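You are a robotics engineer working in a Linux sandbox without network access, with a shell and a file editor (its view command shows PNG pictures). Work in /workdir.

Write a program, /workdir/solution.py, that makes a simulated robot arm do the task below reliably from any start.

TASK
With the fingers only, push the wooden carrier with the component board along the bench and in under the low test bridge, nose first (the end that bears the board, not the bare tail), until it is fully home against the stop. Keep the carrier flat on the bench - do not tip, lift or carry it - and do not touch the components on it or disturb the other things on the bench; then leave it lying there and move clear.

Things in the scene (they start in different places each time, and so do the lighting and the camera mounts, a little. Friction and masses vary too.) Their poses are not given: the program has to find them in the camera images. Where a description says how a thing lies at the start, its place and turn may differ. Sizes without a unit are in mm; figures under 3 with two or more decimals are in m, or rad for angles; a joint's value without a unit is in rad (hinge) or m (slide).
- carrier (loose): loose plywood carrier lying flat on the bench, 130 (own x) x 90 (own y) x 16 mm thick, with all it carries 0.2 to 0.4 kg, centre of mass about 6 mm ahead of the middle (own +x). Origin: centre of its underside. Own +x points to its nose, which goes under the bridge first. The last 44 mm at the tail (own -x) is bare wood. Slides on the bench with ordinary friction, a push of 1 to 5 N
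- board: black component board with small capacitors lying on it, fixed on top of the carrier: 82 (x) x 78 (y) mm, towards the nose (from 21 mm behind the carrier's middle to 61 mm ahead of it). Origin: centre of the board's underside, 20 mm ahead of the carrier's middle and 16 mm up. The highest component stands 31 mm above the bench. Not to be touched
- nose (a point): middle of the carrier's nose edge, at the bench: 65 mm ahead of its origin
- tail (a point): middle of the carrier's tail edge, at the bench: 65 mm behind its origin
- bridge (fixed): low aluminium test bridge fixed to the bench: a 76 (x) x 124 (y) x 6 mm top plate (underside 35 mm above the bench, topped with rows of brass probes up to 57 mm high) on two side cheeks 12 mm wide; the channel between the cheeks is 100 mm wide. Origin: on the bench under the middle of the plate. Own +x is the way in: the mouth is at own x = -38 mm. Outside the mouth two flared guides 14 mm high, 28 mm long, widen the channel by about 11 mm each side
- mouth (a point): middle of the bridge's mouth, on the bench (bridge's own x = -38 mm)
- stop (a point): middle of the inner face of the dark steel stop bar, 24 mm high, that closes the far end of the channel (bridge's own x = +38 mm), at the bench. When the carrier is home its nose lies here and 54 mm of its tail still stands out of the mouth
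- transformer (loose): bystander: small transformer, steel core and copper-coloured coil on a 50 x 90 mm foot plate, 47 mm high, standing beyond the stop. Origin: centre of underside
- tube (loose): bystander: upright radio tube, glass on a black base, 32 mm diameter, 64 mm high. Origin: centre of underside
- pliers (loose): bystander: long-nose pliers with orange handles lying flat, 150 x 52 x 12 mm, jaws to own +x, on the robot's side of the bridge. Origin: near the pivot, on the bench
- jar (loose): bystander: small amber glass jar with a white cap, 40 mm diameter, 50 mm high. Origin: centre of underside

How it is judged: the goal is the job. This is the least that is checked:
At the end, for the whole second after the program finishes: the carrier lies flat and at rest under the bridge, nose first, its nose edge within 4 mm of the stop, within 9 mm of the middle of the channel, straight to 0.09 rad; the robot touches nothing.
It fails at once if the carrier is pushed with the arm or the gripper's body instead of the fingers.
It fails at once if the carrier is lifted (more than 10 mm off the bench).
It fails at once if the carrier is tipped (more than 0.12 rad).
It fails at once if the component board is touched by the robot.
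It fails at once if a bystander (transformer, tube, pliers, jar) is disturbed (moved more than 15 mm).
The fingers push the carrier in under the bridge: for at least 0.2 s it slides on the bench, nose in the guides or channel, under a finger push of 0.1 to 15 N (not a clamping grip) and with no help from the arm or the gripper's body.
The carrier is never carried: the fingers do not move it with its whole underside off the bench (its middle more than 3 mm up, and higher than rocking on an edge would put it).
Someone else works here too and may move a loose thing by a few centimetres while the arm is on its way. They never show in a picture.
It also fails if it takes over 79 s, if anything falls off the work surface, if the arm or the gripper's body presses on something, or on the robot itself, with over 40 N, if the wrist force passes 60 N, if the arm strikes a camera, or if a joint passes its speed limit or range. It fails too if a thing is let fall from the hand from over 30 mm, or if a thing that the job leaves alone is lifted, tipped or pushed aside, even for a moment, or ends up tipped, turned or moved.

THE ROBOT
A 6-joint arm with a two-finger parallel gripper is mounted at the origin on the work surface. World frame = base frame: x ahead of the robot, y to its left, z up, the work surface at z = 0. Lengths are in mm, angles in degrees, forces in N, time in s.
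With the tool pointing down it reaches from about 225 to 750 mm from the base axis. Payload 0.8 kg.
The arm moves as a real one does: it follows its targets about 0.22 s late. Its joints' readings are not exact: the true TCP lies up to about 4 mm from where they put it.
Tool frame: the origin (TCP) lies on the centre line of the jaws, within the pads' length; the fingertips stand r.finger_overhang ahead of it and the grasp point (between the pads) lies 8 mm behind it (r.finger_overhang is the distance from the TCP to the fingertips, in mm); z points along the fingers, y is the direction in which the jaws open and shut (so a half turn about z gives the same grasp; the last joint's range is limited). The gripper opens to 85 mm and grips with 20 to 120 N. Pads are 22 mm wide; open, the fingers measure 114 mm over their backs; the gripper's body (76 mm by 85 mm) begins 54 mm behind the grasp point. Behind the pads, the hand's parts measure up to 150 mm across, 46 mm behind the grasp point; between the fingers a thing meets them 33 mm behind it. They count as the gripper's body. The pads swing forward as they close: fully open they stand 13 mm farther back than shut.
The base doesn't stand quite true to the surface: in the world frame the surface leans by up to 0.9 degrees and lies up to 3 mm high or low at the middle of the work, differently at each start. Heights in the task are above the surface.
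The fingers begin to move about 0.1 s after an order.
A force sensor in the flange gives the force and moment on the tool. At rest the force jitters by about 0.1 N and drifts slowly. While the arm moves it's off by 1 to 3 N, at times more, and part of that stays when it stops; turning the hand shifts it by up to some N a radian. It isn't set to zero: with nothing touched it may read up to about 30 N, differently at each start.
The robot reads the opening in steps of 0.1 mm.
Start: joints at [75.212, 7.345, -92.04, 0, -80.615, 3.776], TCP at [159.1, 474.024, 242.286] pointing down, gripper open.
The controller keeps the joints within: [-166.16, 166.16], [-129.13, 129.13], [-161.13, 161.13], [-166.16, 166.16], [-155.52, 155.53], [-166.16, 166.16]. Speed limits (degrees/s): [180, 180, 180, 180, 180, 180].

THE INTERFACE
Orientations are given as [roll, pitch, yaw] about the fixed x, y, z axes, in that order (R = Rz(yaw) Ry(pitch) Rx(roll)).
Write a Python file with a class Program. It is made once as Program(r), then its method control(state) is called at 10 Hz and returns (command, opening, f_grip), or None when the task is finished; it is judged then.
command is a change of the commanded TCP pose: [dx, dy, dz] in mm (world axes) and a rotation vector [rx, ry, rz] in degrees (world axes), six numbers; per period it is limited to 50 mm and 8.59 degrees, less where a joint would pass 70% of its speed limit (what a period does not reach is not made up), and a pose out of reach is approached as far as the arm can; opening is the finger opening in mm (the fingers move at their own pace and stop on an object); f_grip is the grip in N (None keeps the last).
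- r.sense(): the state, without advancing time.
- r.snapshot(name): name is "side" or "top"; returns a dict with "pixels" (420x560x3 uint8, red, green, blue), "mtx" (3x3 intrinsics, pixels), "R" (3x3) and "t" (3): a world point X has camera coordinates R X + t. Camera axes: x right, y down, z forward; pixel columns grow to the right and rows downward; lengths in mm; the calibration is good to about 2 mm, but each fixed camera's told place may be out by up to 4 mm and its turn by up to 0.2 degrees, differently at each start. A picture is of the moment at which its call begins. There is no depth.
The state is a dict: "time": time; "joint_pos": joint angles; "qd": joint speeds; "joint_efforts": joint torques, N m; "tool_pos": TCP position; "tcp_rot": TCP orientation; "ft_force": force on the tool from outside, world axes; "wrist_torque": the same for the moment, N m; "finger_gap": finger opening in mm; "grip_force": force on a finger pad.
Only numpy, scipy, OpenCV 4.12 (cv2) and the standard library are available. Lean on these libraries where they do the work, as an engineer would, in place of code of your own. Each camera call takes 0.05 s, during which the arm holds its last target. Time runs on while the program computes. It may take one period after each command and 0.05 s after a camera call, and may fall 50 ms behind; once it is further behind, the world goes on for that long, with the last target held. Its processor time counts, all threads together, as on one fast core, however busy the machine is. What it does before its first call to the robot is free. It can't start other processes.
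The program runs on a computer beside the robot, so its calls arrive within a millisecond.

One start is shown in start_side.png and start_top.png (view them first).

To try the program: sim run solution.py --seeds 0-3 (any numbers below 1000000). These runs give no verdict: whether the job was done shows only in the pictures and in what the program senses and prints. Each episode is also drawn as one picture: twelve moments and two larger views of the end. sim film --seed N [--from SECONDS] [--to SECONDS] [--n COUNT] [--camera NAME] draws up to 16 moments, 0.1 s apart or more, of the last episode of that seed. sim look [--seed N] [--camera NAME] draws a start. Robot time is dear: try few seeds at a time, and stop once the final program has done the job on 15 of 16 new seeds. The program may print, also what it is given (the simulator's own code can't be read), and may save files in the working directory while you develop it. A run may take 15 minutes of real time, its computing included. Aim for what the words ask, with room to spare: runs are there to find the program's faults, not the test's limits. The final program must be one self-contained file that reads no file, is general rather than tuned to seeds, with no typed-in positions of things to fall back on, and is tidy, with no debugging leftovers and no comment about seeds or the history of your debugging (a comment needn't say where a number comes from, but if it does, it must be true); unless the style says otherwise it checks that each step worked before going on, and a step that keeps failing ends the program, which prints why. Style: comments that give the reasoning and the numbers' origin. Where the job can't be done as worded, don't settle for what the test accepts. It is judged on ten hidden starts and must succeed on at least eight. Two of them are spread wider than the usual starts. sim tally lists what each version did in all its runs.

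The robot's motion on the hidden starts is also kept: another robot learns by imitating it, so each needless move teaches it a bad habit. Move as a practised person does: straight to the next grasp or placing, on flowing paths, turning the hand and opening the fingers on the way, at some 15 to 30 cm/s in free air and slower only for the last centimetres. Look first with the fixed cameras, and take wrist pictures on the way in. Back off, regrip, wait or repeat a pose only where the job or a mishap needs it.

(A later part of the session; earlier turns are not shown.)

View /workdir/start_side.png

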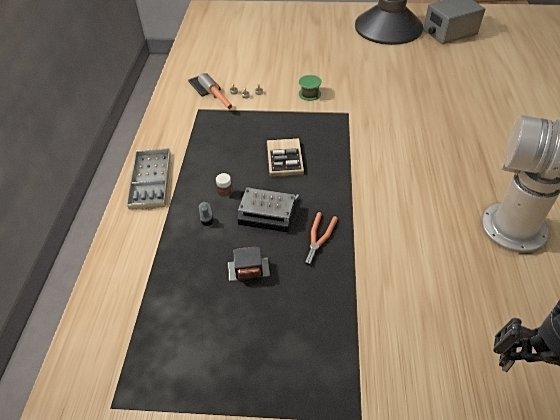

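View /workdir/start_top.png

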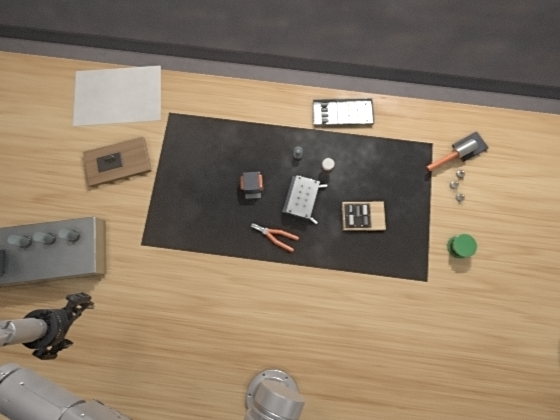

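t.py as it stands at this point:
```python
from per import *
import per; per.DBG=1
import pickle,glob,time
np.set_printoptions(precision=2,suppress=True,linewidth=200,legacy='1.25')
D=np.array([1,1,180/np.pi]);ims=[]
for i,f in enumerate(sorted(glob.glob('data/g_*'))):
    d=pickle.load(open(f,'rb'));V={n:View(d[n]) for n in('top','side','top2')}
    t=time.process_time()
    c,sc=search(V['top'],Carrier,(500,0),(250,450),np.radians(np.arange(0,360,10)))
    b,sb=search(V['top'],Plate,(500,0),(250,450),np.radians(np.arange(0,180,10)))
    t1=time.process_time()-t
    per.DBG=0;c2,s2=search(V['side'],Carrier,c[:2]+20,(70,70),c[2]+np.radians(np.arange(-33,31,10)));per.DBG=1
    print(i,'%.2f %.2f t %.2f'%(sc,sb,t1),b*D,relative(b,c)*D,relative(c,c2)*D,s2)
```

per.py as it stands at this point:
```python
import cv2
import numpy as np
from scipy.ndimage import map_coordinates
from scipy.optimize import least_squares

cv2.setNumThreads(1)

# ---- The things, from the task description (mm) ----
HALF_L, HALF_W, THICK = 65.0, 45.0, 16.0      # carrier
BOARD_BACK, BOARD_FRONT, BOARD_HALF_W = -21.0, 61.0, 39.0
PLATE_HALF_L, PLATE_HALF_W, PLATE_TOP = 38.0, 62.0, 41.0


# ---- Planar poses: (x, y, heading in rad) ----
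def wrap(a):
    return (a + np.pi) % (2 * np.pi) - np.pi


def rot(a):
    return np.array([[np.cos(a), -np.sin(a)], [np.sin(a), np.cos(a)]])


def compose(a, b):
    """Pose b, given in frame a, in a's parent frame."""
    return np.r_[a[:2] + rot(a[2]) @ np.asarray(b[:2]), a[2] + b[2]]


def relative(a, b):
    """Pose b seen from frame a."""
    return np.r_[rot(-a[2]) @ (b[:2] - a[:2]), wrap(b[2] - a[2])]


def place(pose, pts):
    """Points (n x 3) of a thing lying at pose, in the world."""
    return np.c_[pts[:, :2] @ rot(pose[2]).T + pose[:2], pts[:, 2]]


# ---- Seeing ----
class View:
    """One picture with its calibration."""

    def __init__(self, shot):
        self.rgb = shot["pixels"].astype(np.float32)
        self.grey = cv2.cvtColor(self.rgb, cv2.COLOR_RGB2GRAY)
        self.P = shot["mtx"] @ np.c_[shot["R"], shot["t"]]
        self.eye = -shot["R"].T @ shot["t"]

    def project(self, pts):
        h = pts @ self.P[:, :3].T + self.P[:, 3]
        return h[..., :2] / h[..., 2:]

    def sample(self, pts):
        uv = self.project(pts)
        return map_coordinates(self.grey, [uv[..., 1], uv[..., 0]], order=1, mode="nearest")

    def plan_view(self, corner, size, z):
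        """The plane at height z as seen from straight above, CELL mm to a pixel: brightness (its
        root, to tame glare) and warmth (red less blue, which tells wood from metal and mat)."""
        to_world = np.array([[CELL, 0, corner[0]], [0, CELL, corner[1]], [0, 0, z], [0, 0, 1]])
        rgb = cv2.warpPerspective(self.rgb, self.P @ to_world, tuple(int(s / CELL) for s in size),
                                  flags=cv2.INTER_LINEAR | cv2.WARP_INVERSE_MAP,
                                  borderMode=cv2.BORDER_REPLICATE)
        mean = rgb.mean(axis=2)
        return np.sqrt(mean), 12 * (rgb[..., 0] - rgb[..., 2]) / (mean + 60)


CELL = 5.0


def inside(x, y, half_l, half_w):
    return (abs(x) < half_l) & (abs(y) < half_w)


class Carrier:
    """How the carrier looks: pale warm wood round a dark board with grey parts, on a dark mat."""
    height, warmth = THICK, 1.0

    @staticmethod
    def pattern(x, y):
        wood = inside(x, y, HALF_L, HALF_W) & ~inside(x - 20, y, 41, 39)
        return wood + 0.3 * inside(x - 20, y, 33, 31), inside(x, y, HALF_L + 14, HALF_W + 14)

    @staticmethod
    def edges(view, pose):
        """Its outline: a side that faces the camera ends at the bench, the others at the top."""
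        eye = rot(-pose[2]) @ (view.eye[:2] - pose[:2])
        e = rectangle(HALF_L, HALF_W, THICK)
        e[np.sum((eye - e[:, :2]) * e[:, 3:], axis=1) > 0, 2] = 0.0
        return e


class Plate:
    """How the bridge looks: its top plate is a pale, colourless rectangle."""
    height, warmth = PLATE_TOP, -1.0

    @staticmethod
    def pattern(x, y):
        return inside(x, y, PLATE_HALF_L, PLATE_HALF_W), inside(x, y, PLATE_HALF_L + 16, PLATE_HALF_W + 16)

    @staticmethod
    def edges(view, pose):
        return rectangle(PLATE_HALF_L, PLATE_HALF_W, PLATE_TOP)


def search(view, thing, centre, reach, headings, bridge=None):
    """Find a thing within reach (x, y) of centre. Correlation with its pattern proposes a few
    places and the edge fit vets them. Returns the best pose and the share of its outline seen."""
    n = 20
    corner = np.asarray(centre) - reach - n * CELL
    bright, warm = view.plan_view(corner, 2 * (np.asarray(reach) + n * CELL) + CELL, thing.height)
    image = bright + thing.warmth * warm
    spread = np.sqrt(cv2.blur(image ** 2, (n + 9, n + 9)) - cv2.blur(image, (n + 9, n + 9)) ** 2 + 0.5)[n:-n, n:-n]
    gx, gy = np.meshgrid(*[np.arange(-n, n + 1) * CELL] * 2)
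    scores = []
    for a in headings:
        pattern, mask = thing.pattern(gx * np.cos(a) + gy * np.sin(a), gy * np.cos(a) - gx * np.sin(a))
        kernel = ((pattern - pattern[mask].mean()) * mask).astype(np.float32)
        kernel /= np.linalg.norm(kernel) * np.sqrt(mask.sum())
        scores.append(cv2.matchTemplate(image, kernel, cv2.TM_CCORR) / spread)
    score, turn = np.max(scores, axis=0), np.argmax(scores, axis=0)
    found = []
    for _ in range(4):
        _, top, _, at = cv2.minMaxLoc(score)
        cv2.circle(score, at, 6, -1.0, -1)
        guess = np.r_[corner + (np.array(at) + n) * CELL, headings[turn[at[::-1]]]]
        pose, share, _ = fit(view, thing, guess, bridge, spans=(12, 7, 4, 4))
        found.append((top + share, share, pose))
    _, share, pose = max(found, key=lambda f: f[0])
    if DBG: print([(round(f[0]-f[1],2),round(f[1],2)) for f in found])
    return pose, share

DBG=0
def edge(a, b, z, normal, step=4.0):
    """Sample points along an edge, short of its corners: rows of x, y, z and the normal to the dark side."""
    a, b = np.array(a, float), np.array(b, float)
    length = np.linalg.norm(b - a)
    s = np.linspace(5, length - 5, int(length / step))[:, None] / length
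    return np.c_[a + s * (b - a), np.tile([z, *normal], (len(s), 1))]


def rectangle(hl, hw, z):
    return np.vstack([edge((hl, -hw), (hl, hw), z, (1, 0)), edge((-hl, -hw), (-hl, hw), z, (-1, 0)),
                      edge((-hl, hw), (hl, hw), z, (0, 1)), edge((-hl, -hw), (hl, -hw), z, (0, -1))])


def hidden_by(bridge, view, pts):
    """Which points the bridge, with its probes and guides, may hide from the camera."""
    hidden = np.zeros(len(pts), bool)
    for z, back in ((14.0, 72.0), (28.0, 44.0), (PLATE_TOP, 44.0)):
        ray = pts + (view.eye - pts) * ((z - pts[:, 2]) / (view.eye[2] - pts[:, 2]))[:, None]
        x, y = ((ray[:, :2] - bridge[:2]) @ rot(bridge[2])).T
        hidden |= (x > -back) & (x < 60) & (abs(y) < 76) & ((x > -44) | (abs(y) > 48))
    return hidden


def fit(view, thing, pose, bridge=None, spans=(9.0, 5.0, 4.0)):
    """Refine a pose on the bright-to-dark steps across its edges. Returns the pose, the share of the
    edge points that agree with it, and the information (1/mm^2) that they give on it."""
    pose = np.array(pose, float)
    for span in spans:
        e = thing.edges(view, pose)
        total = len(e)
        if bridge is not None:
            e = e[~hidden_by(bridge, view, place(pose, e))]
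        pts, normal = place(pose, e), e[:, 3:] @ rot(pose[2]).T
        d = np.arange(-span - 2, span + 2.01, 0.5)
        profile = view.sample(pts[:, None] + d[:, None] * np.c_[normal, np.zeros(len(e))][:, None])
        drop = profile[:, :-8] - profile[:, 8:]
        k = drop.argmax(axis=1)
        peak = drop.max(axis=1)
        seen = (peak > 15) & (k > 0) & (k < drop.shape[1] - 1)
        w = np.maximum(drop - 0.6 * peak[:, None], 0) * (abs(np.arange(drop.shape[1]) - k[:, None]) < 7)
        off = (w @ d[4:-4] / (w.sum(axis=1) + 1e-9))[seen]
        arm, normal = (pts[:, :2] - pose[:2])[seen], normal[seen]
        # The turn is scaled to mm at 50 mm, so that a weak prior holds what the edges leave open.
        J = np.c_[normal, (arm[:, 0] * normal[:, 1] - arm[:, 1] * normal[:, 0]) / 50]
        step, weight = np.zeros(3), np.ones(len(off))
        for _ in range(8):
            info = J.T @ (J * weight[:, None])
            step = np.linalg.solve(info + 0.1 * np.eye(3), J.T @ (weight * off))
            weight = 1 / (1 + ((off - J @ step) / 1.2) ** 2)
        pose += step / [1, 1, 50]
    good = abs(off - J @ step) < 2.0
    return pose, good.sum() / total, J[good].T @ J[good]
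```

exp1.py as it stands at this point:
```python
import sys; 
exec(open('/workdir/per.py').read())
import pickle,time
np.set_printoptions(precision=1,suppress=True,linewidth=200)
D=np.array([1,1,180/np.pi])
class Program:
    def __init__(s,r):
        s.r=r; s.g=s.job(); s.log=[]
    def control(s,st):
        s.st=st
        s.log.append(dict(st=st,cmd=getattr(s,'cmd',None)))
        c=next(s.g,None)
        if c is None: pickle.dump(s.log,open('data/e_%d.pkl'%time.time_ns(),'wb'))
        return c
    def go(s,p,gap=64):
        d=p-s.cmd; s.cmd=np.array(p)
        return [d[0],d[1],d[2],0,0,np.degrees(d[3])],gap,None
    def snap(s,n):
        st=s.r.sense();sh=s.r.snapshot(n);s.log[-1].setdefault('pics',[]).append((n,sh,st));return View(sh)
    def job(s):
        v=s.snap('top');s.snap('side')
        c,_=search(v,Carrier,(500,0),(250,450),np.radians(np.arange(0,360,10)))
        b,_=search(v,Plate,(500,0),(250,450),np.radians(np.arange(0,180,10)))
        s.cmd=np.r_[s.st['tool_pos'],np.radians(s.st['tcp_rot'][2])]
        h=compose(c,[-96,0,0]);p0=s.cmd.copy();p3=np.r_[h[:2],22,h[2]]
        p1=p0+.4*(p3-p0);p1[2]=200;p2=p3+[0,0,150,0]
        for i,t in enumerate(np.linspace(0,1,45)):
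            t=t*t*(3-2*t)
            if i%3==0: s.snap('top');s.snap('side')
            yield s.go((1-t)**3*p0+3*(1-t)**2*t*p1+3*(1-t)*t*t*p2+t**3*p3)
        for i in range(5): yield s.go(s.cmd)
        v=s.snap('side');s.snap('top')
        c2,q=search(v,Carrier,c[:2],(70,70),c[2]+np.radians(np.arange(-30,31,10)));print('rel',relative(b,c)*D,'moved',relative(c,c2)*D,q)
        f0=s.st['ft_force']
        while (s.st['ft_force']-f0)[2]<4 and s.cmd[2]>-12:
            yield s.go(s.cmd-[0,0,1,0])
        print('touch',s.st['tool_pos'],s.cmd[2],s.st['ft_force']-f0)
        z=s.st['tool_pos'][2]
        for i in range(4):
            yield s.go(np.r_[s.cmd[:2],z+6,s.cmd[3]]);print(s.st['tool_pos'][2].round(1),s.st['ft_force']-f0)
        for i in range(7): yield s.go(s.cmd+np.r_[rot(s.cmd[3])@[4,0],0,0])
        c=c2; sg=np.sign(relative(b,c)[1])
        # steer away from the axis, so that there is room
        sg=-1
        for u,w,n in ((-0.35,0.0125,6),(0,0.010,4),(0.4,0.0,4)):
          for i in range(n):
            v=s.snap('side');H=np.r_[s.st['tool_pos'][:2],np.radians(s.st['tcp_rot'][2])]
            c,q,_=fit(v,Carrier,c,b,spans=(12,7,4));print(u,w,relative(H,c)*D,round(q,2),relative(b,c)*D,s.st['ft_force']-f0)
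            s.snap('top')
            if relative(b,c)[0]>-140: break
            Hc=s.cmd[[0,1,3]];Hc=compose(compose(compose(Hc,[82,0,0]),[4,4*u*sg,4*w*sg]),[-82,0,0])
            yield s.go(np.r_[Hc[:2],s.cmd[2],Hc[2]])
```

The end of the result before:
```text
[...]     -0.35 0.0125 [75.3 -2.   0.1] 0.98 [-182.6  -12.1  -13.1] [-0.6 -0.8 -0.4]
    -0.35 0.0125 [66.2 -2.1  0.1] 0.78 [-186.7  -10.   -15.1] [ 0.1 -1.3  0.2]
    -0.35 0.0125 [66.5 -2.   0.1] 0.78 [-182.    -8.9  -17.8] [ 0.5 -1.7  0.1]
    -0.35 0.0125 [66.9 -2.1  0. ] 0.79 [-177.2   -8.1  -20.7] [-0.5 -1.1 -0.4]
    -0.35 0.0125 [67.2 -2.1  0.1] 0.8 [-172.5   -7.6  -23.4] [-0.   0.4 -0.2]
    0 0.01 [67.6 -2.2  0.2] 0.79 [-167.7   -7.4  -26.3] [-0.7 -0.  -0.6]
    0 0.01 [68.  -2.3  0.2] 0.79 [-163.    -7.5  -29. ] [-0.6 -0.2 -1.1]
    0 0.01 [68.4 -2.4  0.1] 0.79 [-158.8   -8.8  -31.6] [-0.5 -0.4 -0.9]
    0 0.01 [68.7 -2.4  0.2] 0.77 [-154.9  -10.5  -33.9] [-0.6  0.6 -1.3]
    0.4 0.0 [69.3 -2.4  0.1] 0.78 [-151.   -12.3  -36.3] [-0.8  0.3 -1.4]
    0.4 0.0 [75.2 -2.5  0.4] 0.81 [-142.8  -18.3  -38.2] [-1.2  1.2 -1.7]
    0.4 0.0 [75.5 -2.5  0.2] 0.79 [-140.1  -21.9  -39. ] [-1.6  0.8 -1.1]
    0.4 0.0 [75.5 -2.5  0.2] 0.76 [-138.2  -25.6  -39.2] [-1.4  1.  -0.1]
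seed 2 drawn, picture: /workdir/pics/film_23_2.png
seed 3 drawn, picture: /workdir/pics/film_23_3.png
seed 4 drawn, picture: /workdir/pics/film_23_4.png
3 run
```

```bash
cd /workdir; cat > v2.py <<'E'
import pickle,glob,cv2,numpy as np
np.set_printoptions(precision=1,suppress=True,linewidth=200)
L=pickle.load(open(sorted(glob.glob('data/e_*'))[0],'rb'))
P={'top':[],'side':[]}
for l in L:
    for n,sh,st in l.get('pics',[]): P[n].append(sh['pixels'])
idx=[6,8,9,10,11,12,14,len(P['top'])-1]
A=[cv2.resize(P['top'][i][110:290,220:440],None,fx=2,fy=2,interpolation=cv2.INTER_CUBIC) for i in idx]+[cv2.resize(P['side'][i][90:270,170:390],None,fx=2,fy=2,interpolation=cv2.INTER_CUBIC) for i in idx]
cv2.imwrite('a.png',np.vstack([np.hstack(A[i:i+4]) for i in range(0,16,4)])[...,::-1])
for l in L[1:80]: print('%.2f'%l['st']['time'],l['cmd'][:3],l['st']['tool_pos'],l['st']['ft_force'],l['st']['finger_gap'],l['st']['joint_pos'][[0,5]])
E
python3 v2.py
```

View /workdir/a.png

View /workdir/pics/film_23_4.png

```text
0.30 [159.  473.7 241.9] [159.  473.7 241.9] [-7.4 -1.  -2.2] 85.44600000000001 [75.2  3.8]
0.40 [159.7 472.7 241.7] [159.  473.7 241.9] [-7.5 -0.8 -2.3] 73.179 [75.2  3.8]
0.50 [161.8 469.6 241.1] [159.1 473.6 242.2] [-7.5 -0.4 -2.1] 64.014 [75.2  3.7]
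0.70 [165.2 464.7 240.2] [161.  470.9 241.8] [-7.6  0.2 -2.4] 64.014 [74.9  3.5]
0.80 [169.9 457.8 238.9] [162.8 468.5 241.3] [-7.  -0.2 -1.8] 64.014 [74.6  3.2]
0.90 [175.8 449.1 237.4] [165.9 463.9 240.4] [-6.5  0.3 -2.5] 64.014 [74.1  2.7]
1.10 [183.  438.6 235.6] [173.7 452.7 238.5] [-7.3 -0.1 -1.8] 64.014 [72.9  1.6]
1.20 [191.3 426.4 233.5] [177.9 447.  237.5] [-7.6 -0.1 -2.6] 64.014 [72.2  1. ]
1.30 [200.8 412.6 231.1] [184.  438.  235.8] [-7.6  0.3 -1.9] 64.014 [71.2 -0. ]
1.50 [211.4 397.1 228.6] [197.2 418.6 232.7] [-7.1 -0.4 -3. ] 64.014 [68.8 -2.1]
1.60 [223.1 380.1 225.8] [203.7 409.7 231.2] [-7.9 -0.  -2. ] 64.014 [67.7 -3.3]
1.70 [235.7 361.6 222.7] [212.6 396.7 228.9] [-7.8 -0.1 -2.7] 64.014 [66.  -4.9]
1.90 [249.3 341.8 219.5] [230.8 370.1 224.7] [-7.5  0.2 -1.8] 64.014 [62.4 -8.2]
2.00 [263.6 320.9 216. ] [239.3 358.3 222.7] [-7.5 -0.1 -1.5] 64.014 [ 60.6 -10. ]
2.10 [278.7 298.8 212.3] [250.6 342.  220. ] [-8.1 -0.3 -1.5] 64.014 [ 58.2 -12.3]
2.30 [294.4 275.9 208.4] [272.6 309.4 214.6] [-7.8  0.  -2.4] 64.014 [ 53.2 -16.9]
2.40 [310.5 252.3 204.2] [282.6 295.3 212.2] [-7.4  0.  -2.9] 64.014 [ 50.9 -19.3]
2.50 [327.  228.2 199.7] [295.7 276.7 208.9] [-7.2 -0.7 -2.6] 64.014 [ 47.8 -22.3]
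2.70 [343.8 203.8 194.9] [320.2 240.2 202.2] [-7.4 -0.2 -2.4] 64.014 [ 41.6 -28. ]
2.80 [360.5 179.4 189.8] [331.  224.8 199.7] [-8.3 -0.1 -1.9] 64.014 [ 38.9 -30.7]
2.90 [377.2 155.  184.4] [344.9 205.3 196.2] [-7.5  0.4 -1.2] 64.014 [ 35.5 -34. ]
3.10 [393.6 131.1 178.6] [369.5 167.3 187.4] [-8.2 -0.1 -2.3] 64.014 [ 29. -40.]
3.20 [409.6 107.7 172.5] [380.  151.6 183.8] [-6.7  0.1 -2. ] 64.014 [ 26.4 -42.6]
3.30 [425.1  85.1 166. ] [393.5 132.6 179.2] [-6.7  0.1 -1.3] 64.014 [ 23.2 -45.7]
3.50 [439.9  63.4 159. ] [417.4  96.7 169.3] [-7.4  0.1 -2.3] 64.014 [ 17.4 -51. ]
3.60 [453.9  42.9 151.8] [427.2  82.3 165.3] [-6.8  1.2 -1.6] 64.014 [ 15.2 -53.2]
3.70 [467.   23.8 144.1] [439.3  65.2 159.8] [-7.8 -0.  -1.8] 64.014 [ 12.7 -55.6]
3.90 [479.2   6.1 136.2] [460.1  33.9 148.1] [-8.1 -0.  -3.2] 64.014 [  8.3 -59.7]
4.00 [490.3 -10.1 127.9] [468.6  22.  143.5] [-8.  -0.9 -2.5] 64.014 [  6.7 -61.3]
4.10 [500.2 -24.7 119.3] [478.7   8.1 137.2] [-7.4 -0.4 -2.8] 64.014 [  4.9 -63. ]
4.30 [509.  -37.6 110.6] [494.9 -16.6 123.8] [-7.1 -0.7 -3.3] 64.014 [  1.9 -65.7]
4.40 [516.7 -48.8 101.7] [501.4 -25.6 118.7] [-7.9  0.  -1.7] 64.014 [  0.8 -66.8]
4.50 [523.3 -58.4  92.8] [508.9 -35.7 111.6] [-7.1  0.  -2.2] 64.014 [ -0.3 -67.9]
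4.70 [528.8 -66.4  83.9] [519.8 -52.9  97.1] [-7.4 -0.4 -2. ] 64.014 [ -2.2 -69.5]
4.80 [533.3 -72.9  75.1] [524.1 -58.7  91.9] [-7.3 -0.7 -1.3] 64.014 [ -2.8 -70.2]
4.90 [536.8 -78.1  66.7] [528.7 -65.   84.9] [-6.6  0.  -2.1] 64.014 [ -3.5 -70.8]
5.10 [539.5 -82.   58.5] [534.7 -74.9  70.9] [-7.3  0.4 -2.4] 64.014 [ -4.5 -71.7]
5.20 [541.5 -84.9  50.9] [537.2 -77.9  65.9] [-7.2 -0.4 -1.9] 64.014 [ -4.8 -72. ]
5.30 [542.8 -86.9  43.9] [539.4 -81.   59.6] [-7.2  0.1 -1.8] 64.014 [ -5.1 -72.2]
5.50 [543.7 -88.2  37.6] [541.9 -85.3  47.6] [-7.2 -0.5 -1.9] 64.014 [ -5.5 -72.6]
5.60 [544.2 -88.9  32.3] [543.  -86.5  43.6] [-7.2  0.2 -1.9] 64.014 [ -5.6 -72.7]
5.70 [544.4 -89.3  27.9] [543.8 -87.5  38.8] [-6.9 -0.5 -1.4] 64.014 [ -5.7 -72.8]
5.90 [544.5 -89.4  24.7] [544.7 -88.6  31. ] [-7.6 -0.5 -1.7] 64.014 [ -5.8 -72.9]
6.00 [544.6 -89.4  22.7] [545.2 -88.9  28.8] [-7.3 -0.5 -2.1] 64.014 [ -5.9 -73. ]
6.10 [544.6 -89.4  22. ] [545.3 -89.   26.4] [-7.2 -0.2 -2.2] 64.014 [ -5.9 -73. ]
6.20 [544.6 -89.4  22. ] [545.  -89.1  24.3] [-7.  -0.2 -1.9] 64.014 [ -5.9 -73. ]
6.30 [544.6 -89.4  22. ] [544.8 -89.1  23.3] [-7.3 -0.6 -1.5] 64.014 [ -5.9 -73. ]
6.40 [544.6 -89.4  22. ] [544.8 -89.1  22.9] [-7.3 -1.  -1.3] 64.014 [ -5.9 -73. ]
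6.50 [544.6 -89.4  22. ] [544.8 -89.1  22.7] [-7.3 -0.7 -1.6] 64.014 [ -5.9 -73. ]
6.60 [544.6 -89.4  22. ] [544.8 -89.1  22.6] [-7.3 -0.6 -1.3] 64.014 [ -5.9 -73. ]
6.80 [544.6 -89.4  21. ] [544.7 -89.1  22.5] [-7.2 -0.7 -1.4] 64.014 [ -5.9 -73. ]
6.90 [544.6 -89.4  20. ] [544.7 -89.1  22.1] [-6.8 -0.7 -1.5] 64.014 [ -5.9 -73. ]
7.00 [544.6 -89.4  19. ] [544.7 -89.1  21.4] [-7.  -1.  -1.8] 64.014 [ -5.9 -73. ]
7.10 [544.6 -89.4  18. ] [544.7 -89.1  20.4] [-7.3 -0.8 -1.6] 64.014 [ -5.9 -73. ]
7.20 [544.6 -89.4  17. ] [544.7 -89.1  19.5] [-6.9 -0.6 -1.8] 64.014 [ -5.9 -73. ]
7.30 [544.6 -89.4  16. ] [544.7 -89.1  18.5] [-6.5 -0.4 -1.6] 64.014 [ -5.9 -73. ]
7.40 [544.6 -89.4  15. ] [544.7 -89.1  17.6] [-6.9 -0.2 -1.8] 64.014 [ -5.9 -73. ]
7.50 [544.6 -89.4  14. ] [544.7 -89.2  16.5] [-7.5 -0.3 -2.1] 64.014 [ -5.9 -73. ]
7.60 [544.6 -89.4  13. ] [544.7 -89.1  15.6] [-7.2 -0.2 -2.1] 64.014 [ -5.9 -73. ]
7.70 [544.6 -89.4  12. ] [544.7 -89.1  14.6] [-7.2 -0.3 -2.2] 64.014 [ -5.9 -73. ]
7.80 [544.6 -89.4  11. ] [544.7 -89.1  13.6] [-6.8 -0.2 -2.4] 64.014 [ -5.9 -73. ]
7.90 [544.6 -89.4  10. ] [544.7 -89.1  12.6] [-6.7  0.1 -2.2] 64.014 [ -5.9 -73. ]
8.00 [544.6 -89.4   9. ] [544.7 -89.1  11.6] [-7.1  0.3 -2.1] 64.014 [ -5.9 -73. ]
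8.10 [544.6 -89.4   8. ] [544.7 -89.1  10.8] [-8.6  0.3  6.4] 64.014 [ -5.9 -73. ]
8.20 [544.6 -89.4  16.8] [544.7 -89.1  10.8] [-8.5  0.5  7. ] 64.014 [ -5.9 -73. ]
8.30 [544.6 -89.4  16.8] [544.7 -89.1  11.4] [-6.9  0.2 -2. ] 64.014 [ -5.9 -73. ]
8.40 [544.6 -89.4  16.8] [543.8 -89.   13.4] [-7.4 -0.  -2.4] 64.014 [ -5.9 -73. ]
8.50 [544.6 -89.4  16.8] [544.  -89.1  15.1] [-7.7 -0.2 -2.5] 64.014 [ -5.9 -73. ]
8.60 [546.1 -85.8  16.8] [544.3 -89.1  16.2] [-7.3 -0.7 -2.8] 64.014 [ -5.9 -73. ]
8.70 [547.7 -82.1  16.8] [545.  -88.5  16.8] [-7.2 -0.8 -2.7] 64.014 [ -5.8 -72.8]
8.80 [549.2 -78.4  16.8] [546.5 -85.9  17.7] [-7.1 -0.7 -2.1] 64.014 [ -5.5 -72.5]
8.90 [550.8 -74.7  16.8] [548.  -82.5  17.8] [-7.  -0.3 -1.9] 64.014 [ -5.2 -72.2]
9.00 [552.3 -71.   16.8] [549.4 -78.7  17.6] [-7.1 -0.7 -2.6] 64.014 [ -4.8 -71.8]
9.10 [553.9 -67.3  16.8] [550.8 -74.9  17.4] [-7.1 -0.8 -1.5] 64.014 [ -4.4 -71.4]
9.20 [555.5 -63.6  16.8] [552.3 -71.2  17.3] [-7.7 -0.3 -1.7] 64.014 [ -4.  -71.1]
9.40 [552.  -57.7  16.8] [554.6 -65.2  17.2] [-7.9 -1.4 -1.7] 64.014 [ -3.3 -70.3]
9.60 [548.8 -51.6  16.8] [553.3 -59.6  17.2] [-7.2 -1.9 -1.1] 64.014 [ -2.8 -67.7]
9.80 [546.  -45.4  16.8] [550.1 -53.5  17.2] [-6.8 -2.3 -1.2] 64.014 [ -2.1 -64.4]
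10.00 [543.4 -39.   16.8] [547.1 -47.2  17.2] [-7.8 -1.7 -1.8] 64.014 [ -1.5 -61. ]
```

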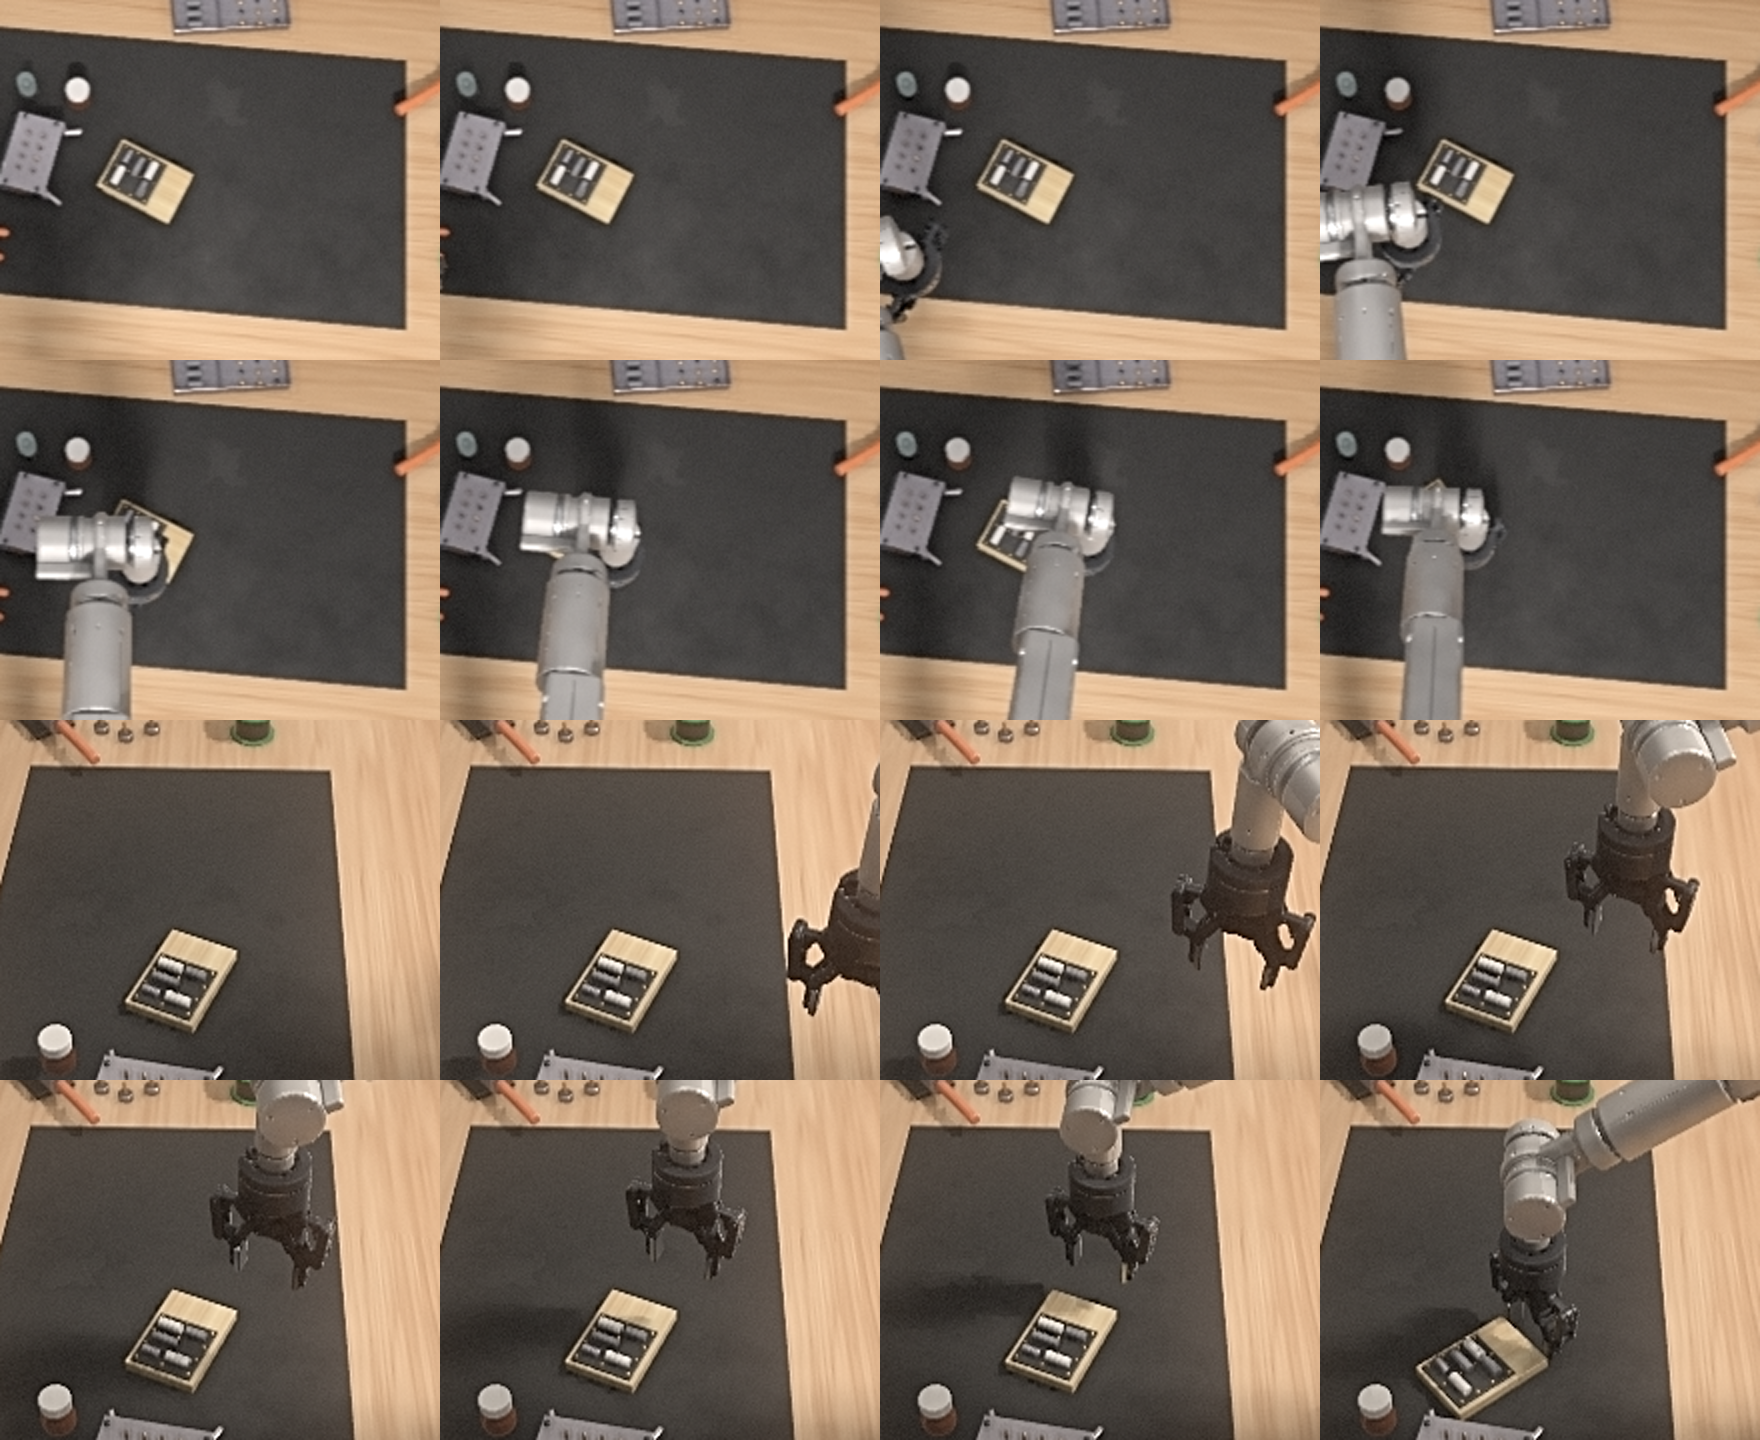

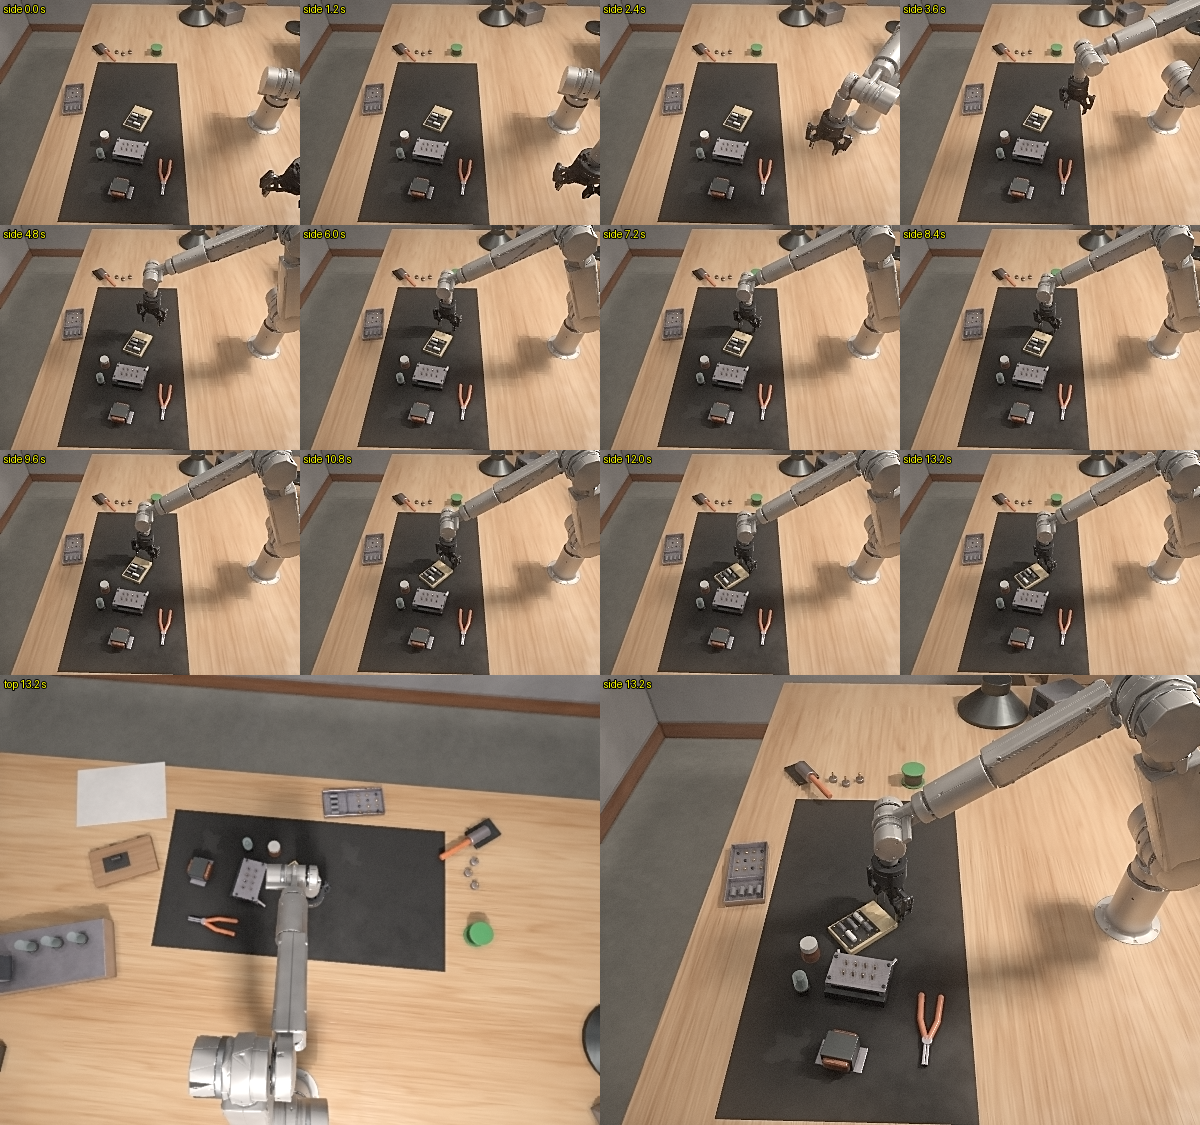

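```bash
cd /workdir; python3 - <<'E'
s=open('per.py').read()
s=s.replace('''        k = drop.argmax(axis=1)
        peak = drop.max(axis=1)
''','''        # The step is chosen by contrast ratio, which shadows hardly change, and placed by its centroid.
        k = (drop / (profile[:, :-8] + profile[:, 8:] + 40)).argmax(axis=1)
        drop = drop * (abs(np.arange(drop.shape[1]) - k[:, None]) < 7)
        peak = drop.max(axis=1)
''').replace(''', 0) * (abs(np.arange(drop.shape[1]) - k[:, None]) < 7)
        off''',''', 0)
        off''')
open('per.py','w').write(s)
s=open('exp1.py').read()
s=s.replace("sg=np.sign(relative(b,c)[1])","").replace("sg=-1","sg=-np.sign(relative(b,c)[2]);O=None")
s=s.replace("((-0.35,0.0125,6),(0,0.010,4),(0.4,0.0,4))","TW").replace("4*u*sg,4*w*sg","4*u*sg,4*w*sg")
s=s.replace("c,q,_=fit(v,Carrier,c,b,spans=(12,7,4));","c,q,_=fit(v,Carrier,c if O is None else compose(H,O),b,spans=(12,7,4));O=relative(H,c) if (i>1 or O is not None) else None;")
s=s.replace("            s.snap('top')\n","").replace("if i%3==0: s.snap('top');s.snap('side')","if i%3==0: s.snap('side')").replace("0,1,45","0,1,36").replace("-140","-150")
open('exp2.py','w').write("TW=((0,0,2),(0,0.025,7),(0,0,2))\n"+s)
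open('exp3.py','w').write("TW=((0,0,2),(0.5,0.012,8),(0,0,2))\n"+s)
E
python3 t.py | grep -v '^\['; sim run exp2.py --seeds 5; sim run exp3.py --seeds 3
```

```text
0 0.80 0.93 t 0.13 [567.51  91.37  80.39] [-186.27   13.99  -17.78] [ 5.46  1.78 -0.12] 0.8703703703703703
1 1.00 0.91 t 0.08 [631.15  86.37  79.12] [-177.93   29.72    8.58] [-0.49  6.82  0.33] 1.0
2 1.00 0.98 t 0.10 [552.85  98.52  91.84] [-210.23   -6.52  -13.8 ] [ 1.12  1.53 -0.53] 0.7962962962962963
3 1.00 0.98 t 0.11 [590.08  95.3  100.39] [-199.62   -4.88   -3.9 ] [-6.28 -1.48  0.13] 1.0
4 1.00 0.64 t 0.09 [580.05 235.28  84.05] [-203.02   26.54   12.95] [-0.75 -2.13 -0.28] 1.0
5 0.92 0.78 t 0.08 [533.96 216.26  84.46] [-211.89   -9.71  -18.06] [ 0.51 -1.01  0.19] 0.9814814814814815
6 1.00 0.93 t 0.09 [489.32 138.52  87.72] [-171.01   10.7    -7.56] [-1.12 -0.79  0.1 ] 0.9722222222222222
7 1.00 0.97 t 0.09 [605.16 185.44  80.24] [-187.7    -8.67  -13.12] [ 2.47 -1.68  0.45] 1.0
8 1.00 0.97 t 0.06 [548.95 120.95  96.45] [-175.99   -7.87   -5.01] [-4.13  3.41 -0.07] 0.8888888888888888
9 1.00 0.99 t 0.07 [556.39  54.69  81.65] [-191.1   -25.48   13.77] [6.85 0.81 0.18] 0.9907407407407407
10 1.00 0.98 t 0.09 [657.66  57.32  96.21] [-182.39   27.74   16.62] [9.93 1.06 0.9 ] 0.75
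11 1.00 0.97 t 0.10 [653.17   7.07  79.64] [-208.03   30.32  -15.38] [ 1.89 -6.89  0.09] 0.9722222222222222
12 0.95 0.69 t 0.09 [605.28 232.79  80.57] [-198.66  -27.45  -13.63] [-1.51 -0.79  0.37] 0.7129629629629629
13 0.99 0.95 t 0.10 [492.88 153.3   84.29] [-211.6    30.04  -19.46] [-5.36  3.72 -0.15] 0.9351851851851852
14 1.00 0.98 t 0.09 [514.59 146.72  98.48] [-186.22    2.3     8.63] [-5.8  -0.91 -0.4 ] 0.9907407407407407
15 1.00 0.95 t 0.08 [558.75 145.39  79.5 ] [-188.69  -26.03   -6.09] [3.15 4.02 0.21] 0.5648148148148148
16 1.00 0.98 t 0.09 [573.34 -43.    86.94] [-204.05   -8.1     4.04] [-8.5  -4.94  0.51] 0.9351851851851852
17 1.00 0.93 t 0.10 [649.88  40.73  86.72] [-188.74  -33.71   13.97] [-6.57 -4.1   0.15] 0.9444444444444444
18 0.98 0.98 t 0.10 [547.25 120.97  80.75] [-170.79    4.94    2.76] [ 2.75  1.04 -0.09] 0.9814814814814815
19 0.99 0.91 t 0.09 [570.34 251.79  80.28] [-200.75   15.15    1.13] [-5.36 -3.08  0.06] 0.9907407407407407
seed 5: ran (10.95 s)
  peaks (forces smoothed over 0.04 s; joint_speed as a share of its limit): {'wrist_N': 12.93, 'joint_speed': 0.28}
  printed:
    rel [-211.9   -9.7  -18.1] moved [ 0.5 -1.   0.1] 0.9814814814814815
    touch [484.9 -83.3   5. ] 2.0 [-1.8  0.7 11.2]
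    5.0 [-2.6  0.8 12.8]
    5.7 [ 0.2 -0.1 -0.2]
    7.8 [-0.7  0.2 -0.2]
    9.4 [-0.6 -0.2 -0.6]
    0 0 [76.7 -0.9  0.1] 0.97 [-211.7  -10.8  -18. ] [ 0.  -0.  -0.8]
    0 0 [76.1 -1.5 -0.4] 0.98 [-207.5  -12.8  -18.5] [-1.  -1.5  0.7]
    0 0.025 [76.  -1.6 -0.4] 0.99 [-203.3  -14.3  -18.5] [-0.9 -1.5  1. ]
    0 0.025 [75.9 -1.7 -0.5] 1.0 [-199.4  -15.6  -18.3] [-0.9 -1.3  0.7]
    0 0.025 [75.8 -1.7 -0.5] 0.97 [-195.5  -17.1  -15.1] [-1.7 -0.7  1.9]
    0 0.025 [75.9 -1.7 -0.5] 0.98 [-191.5  -19.   -10.3] [-1.  -1.5  1.3]
    0 0.025 [75.9 -1.8 -0.4] 0.97 [-187.4  -20.5   -4.7] [-1.4 -1.5  1.4]
    0 0.025 [75.9 -1.8 -0.4] 0.99 [-183.2  -21.5    0.9] [-1.8 -1.6  1.6]
    0 0.025 [75.9 -1.6 -0.5] 0.98 [-179.1  -21.8    6.5] [-1.7 -2.   1.2]
    0 0 [76.1 -2.  -0.4] 0.99 [-174.6  -22.2   12.4] [-1.  -1.4  1.6]
    0 0 [76.  -1.5 -0.4] 1.0 [-170.5  -21.7   17.8] [-1.4 -2.6  0.8]
seed 5 drawn, picture: /workdir/pics/film_24_5.png
1 run
seed 3: ran (11.1 s)
  peaks (forces smoothed over 0.04 s; joint_speed as a share of its limit): {'wrist_N': 7.88, 'joint_speed': 0.33}
  printed:
    rel [-210.2   -6.5  -13.8] moved [ 1.1  1.6 -0.6] 0.7685185185185185
    touch [ 546.4 -205.     4.7] 2.0 [-1.2  0.6  4.6]
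    4.6 [-2.1  1.   7.9]
    5.2 [ 0.4 -0.2 -0.4]
    7.3 [ 0.6 -0.1 -0.4]
    9.0 [ 0.3 -0.2 -0.9]
    0 0 [77.3  1.7 -0.6] 0.8 [-208.7   -5.2  -14.4] [-0.1 -0.4 -0.5]
    0 0 [74.8  1.5 -0.7] 0.79 [-206.1   -6.   -14.5] [ 0.1 -1.7 -0.6]
    0.5 0.012 [74.7  1.6 -0.9] 0.77 [-201.9   -7.   -14.7] [-0.2 -1.7  0.4]
    0.5 0.012 [74.7  1.6 -0.8] 0.78 [-197.9   -8.   -14.5] [-0.2 -1.9  0.1]
    0.5 0.012 [74.7  1.3 -0.9] 0.83 [-193.5   -8.   -13. ] [ 0.5 -1.  -0.9]
    0.5 0.012 [74.8  1.1 -0.8] 0.96 [-189.3   -8.   -10.6] [-0.  -1.  -0.7]
    0.5 0.012 [75.   1.  -0.9] 1.0 [-185.    -7.4   -8.1] [ 0.3 -1.8 -0.3]
    0.5 0.012 [75.3  0.8 -1.4] 1.0 [-180.7   -6.6   -5.8] [ 0.2 -1.2 -0.1]
    0.5 0.012 [75.7  0.5 -1.7] 0.99 [-176.3   -5.5   -3.4] [ 0.2 -1.9  1. ]
    0.5 0.012 [75.9  0.2 -2.1] 1.0 [-171.9   -4.2   -1.1] [-0.  -1.8  1. ]
    0 0 [76.5 -0.1 -2.6] 1.0 [-167.4   -2.6    1.2] [ 0.9 -2.4  1.9]
    0 0 [76.8 -0.6 -3. ] 1.0 [-163.    -1.1    3.4] [ 0.5 -1.9  0.8]
seed 3 drawn, picture: /workdir/pics/film_25_3.png
1 run
```

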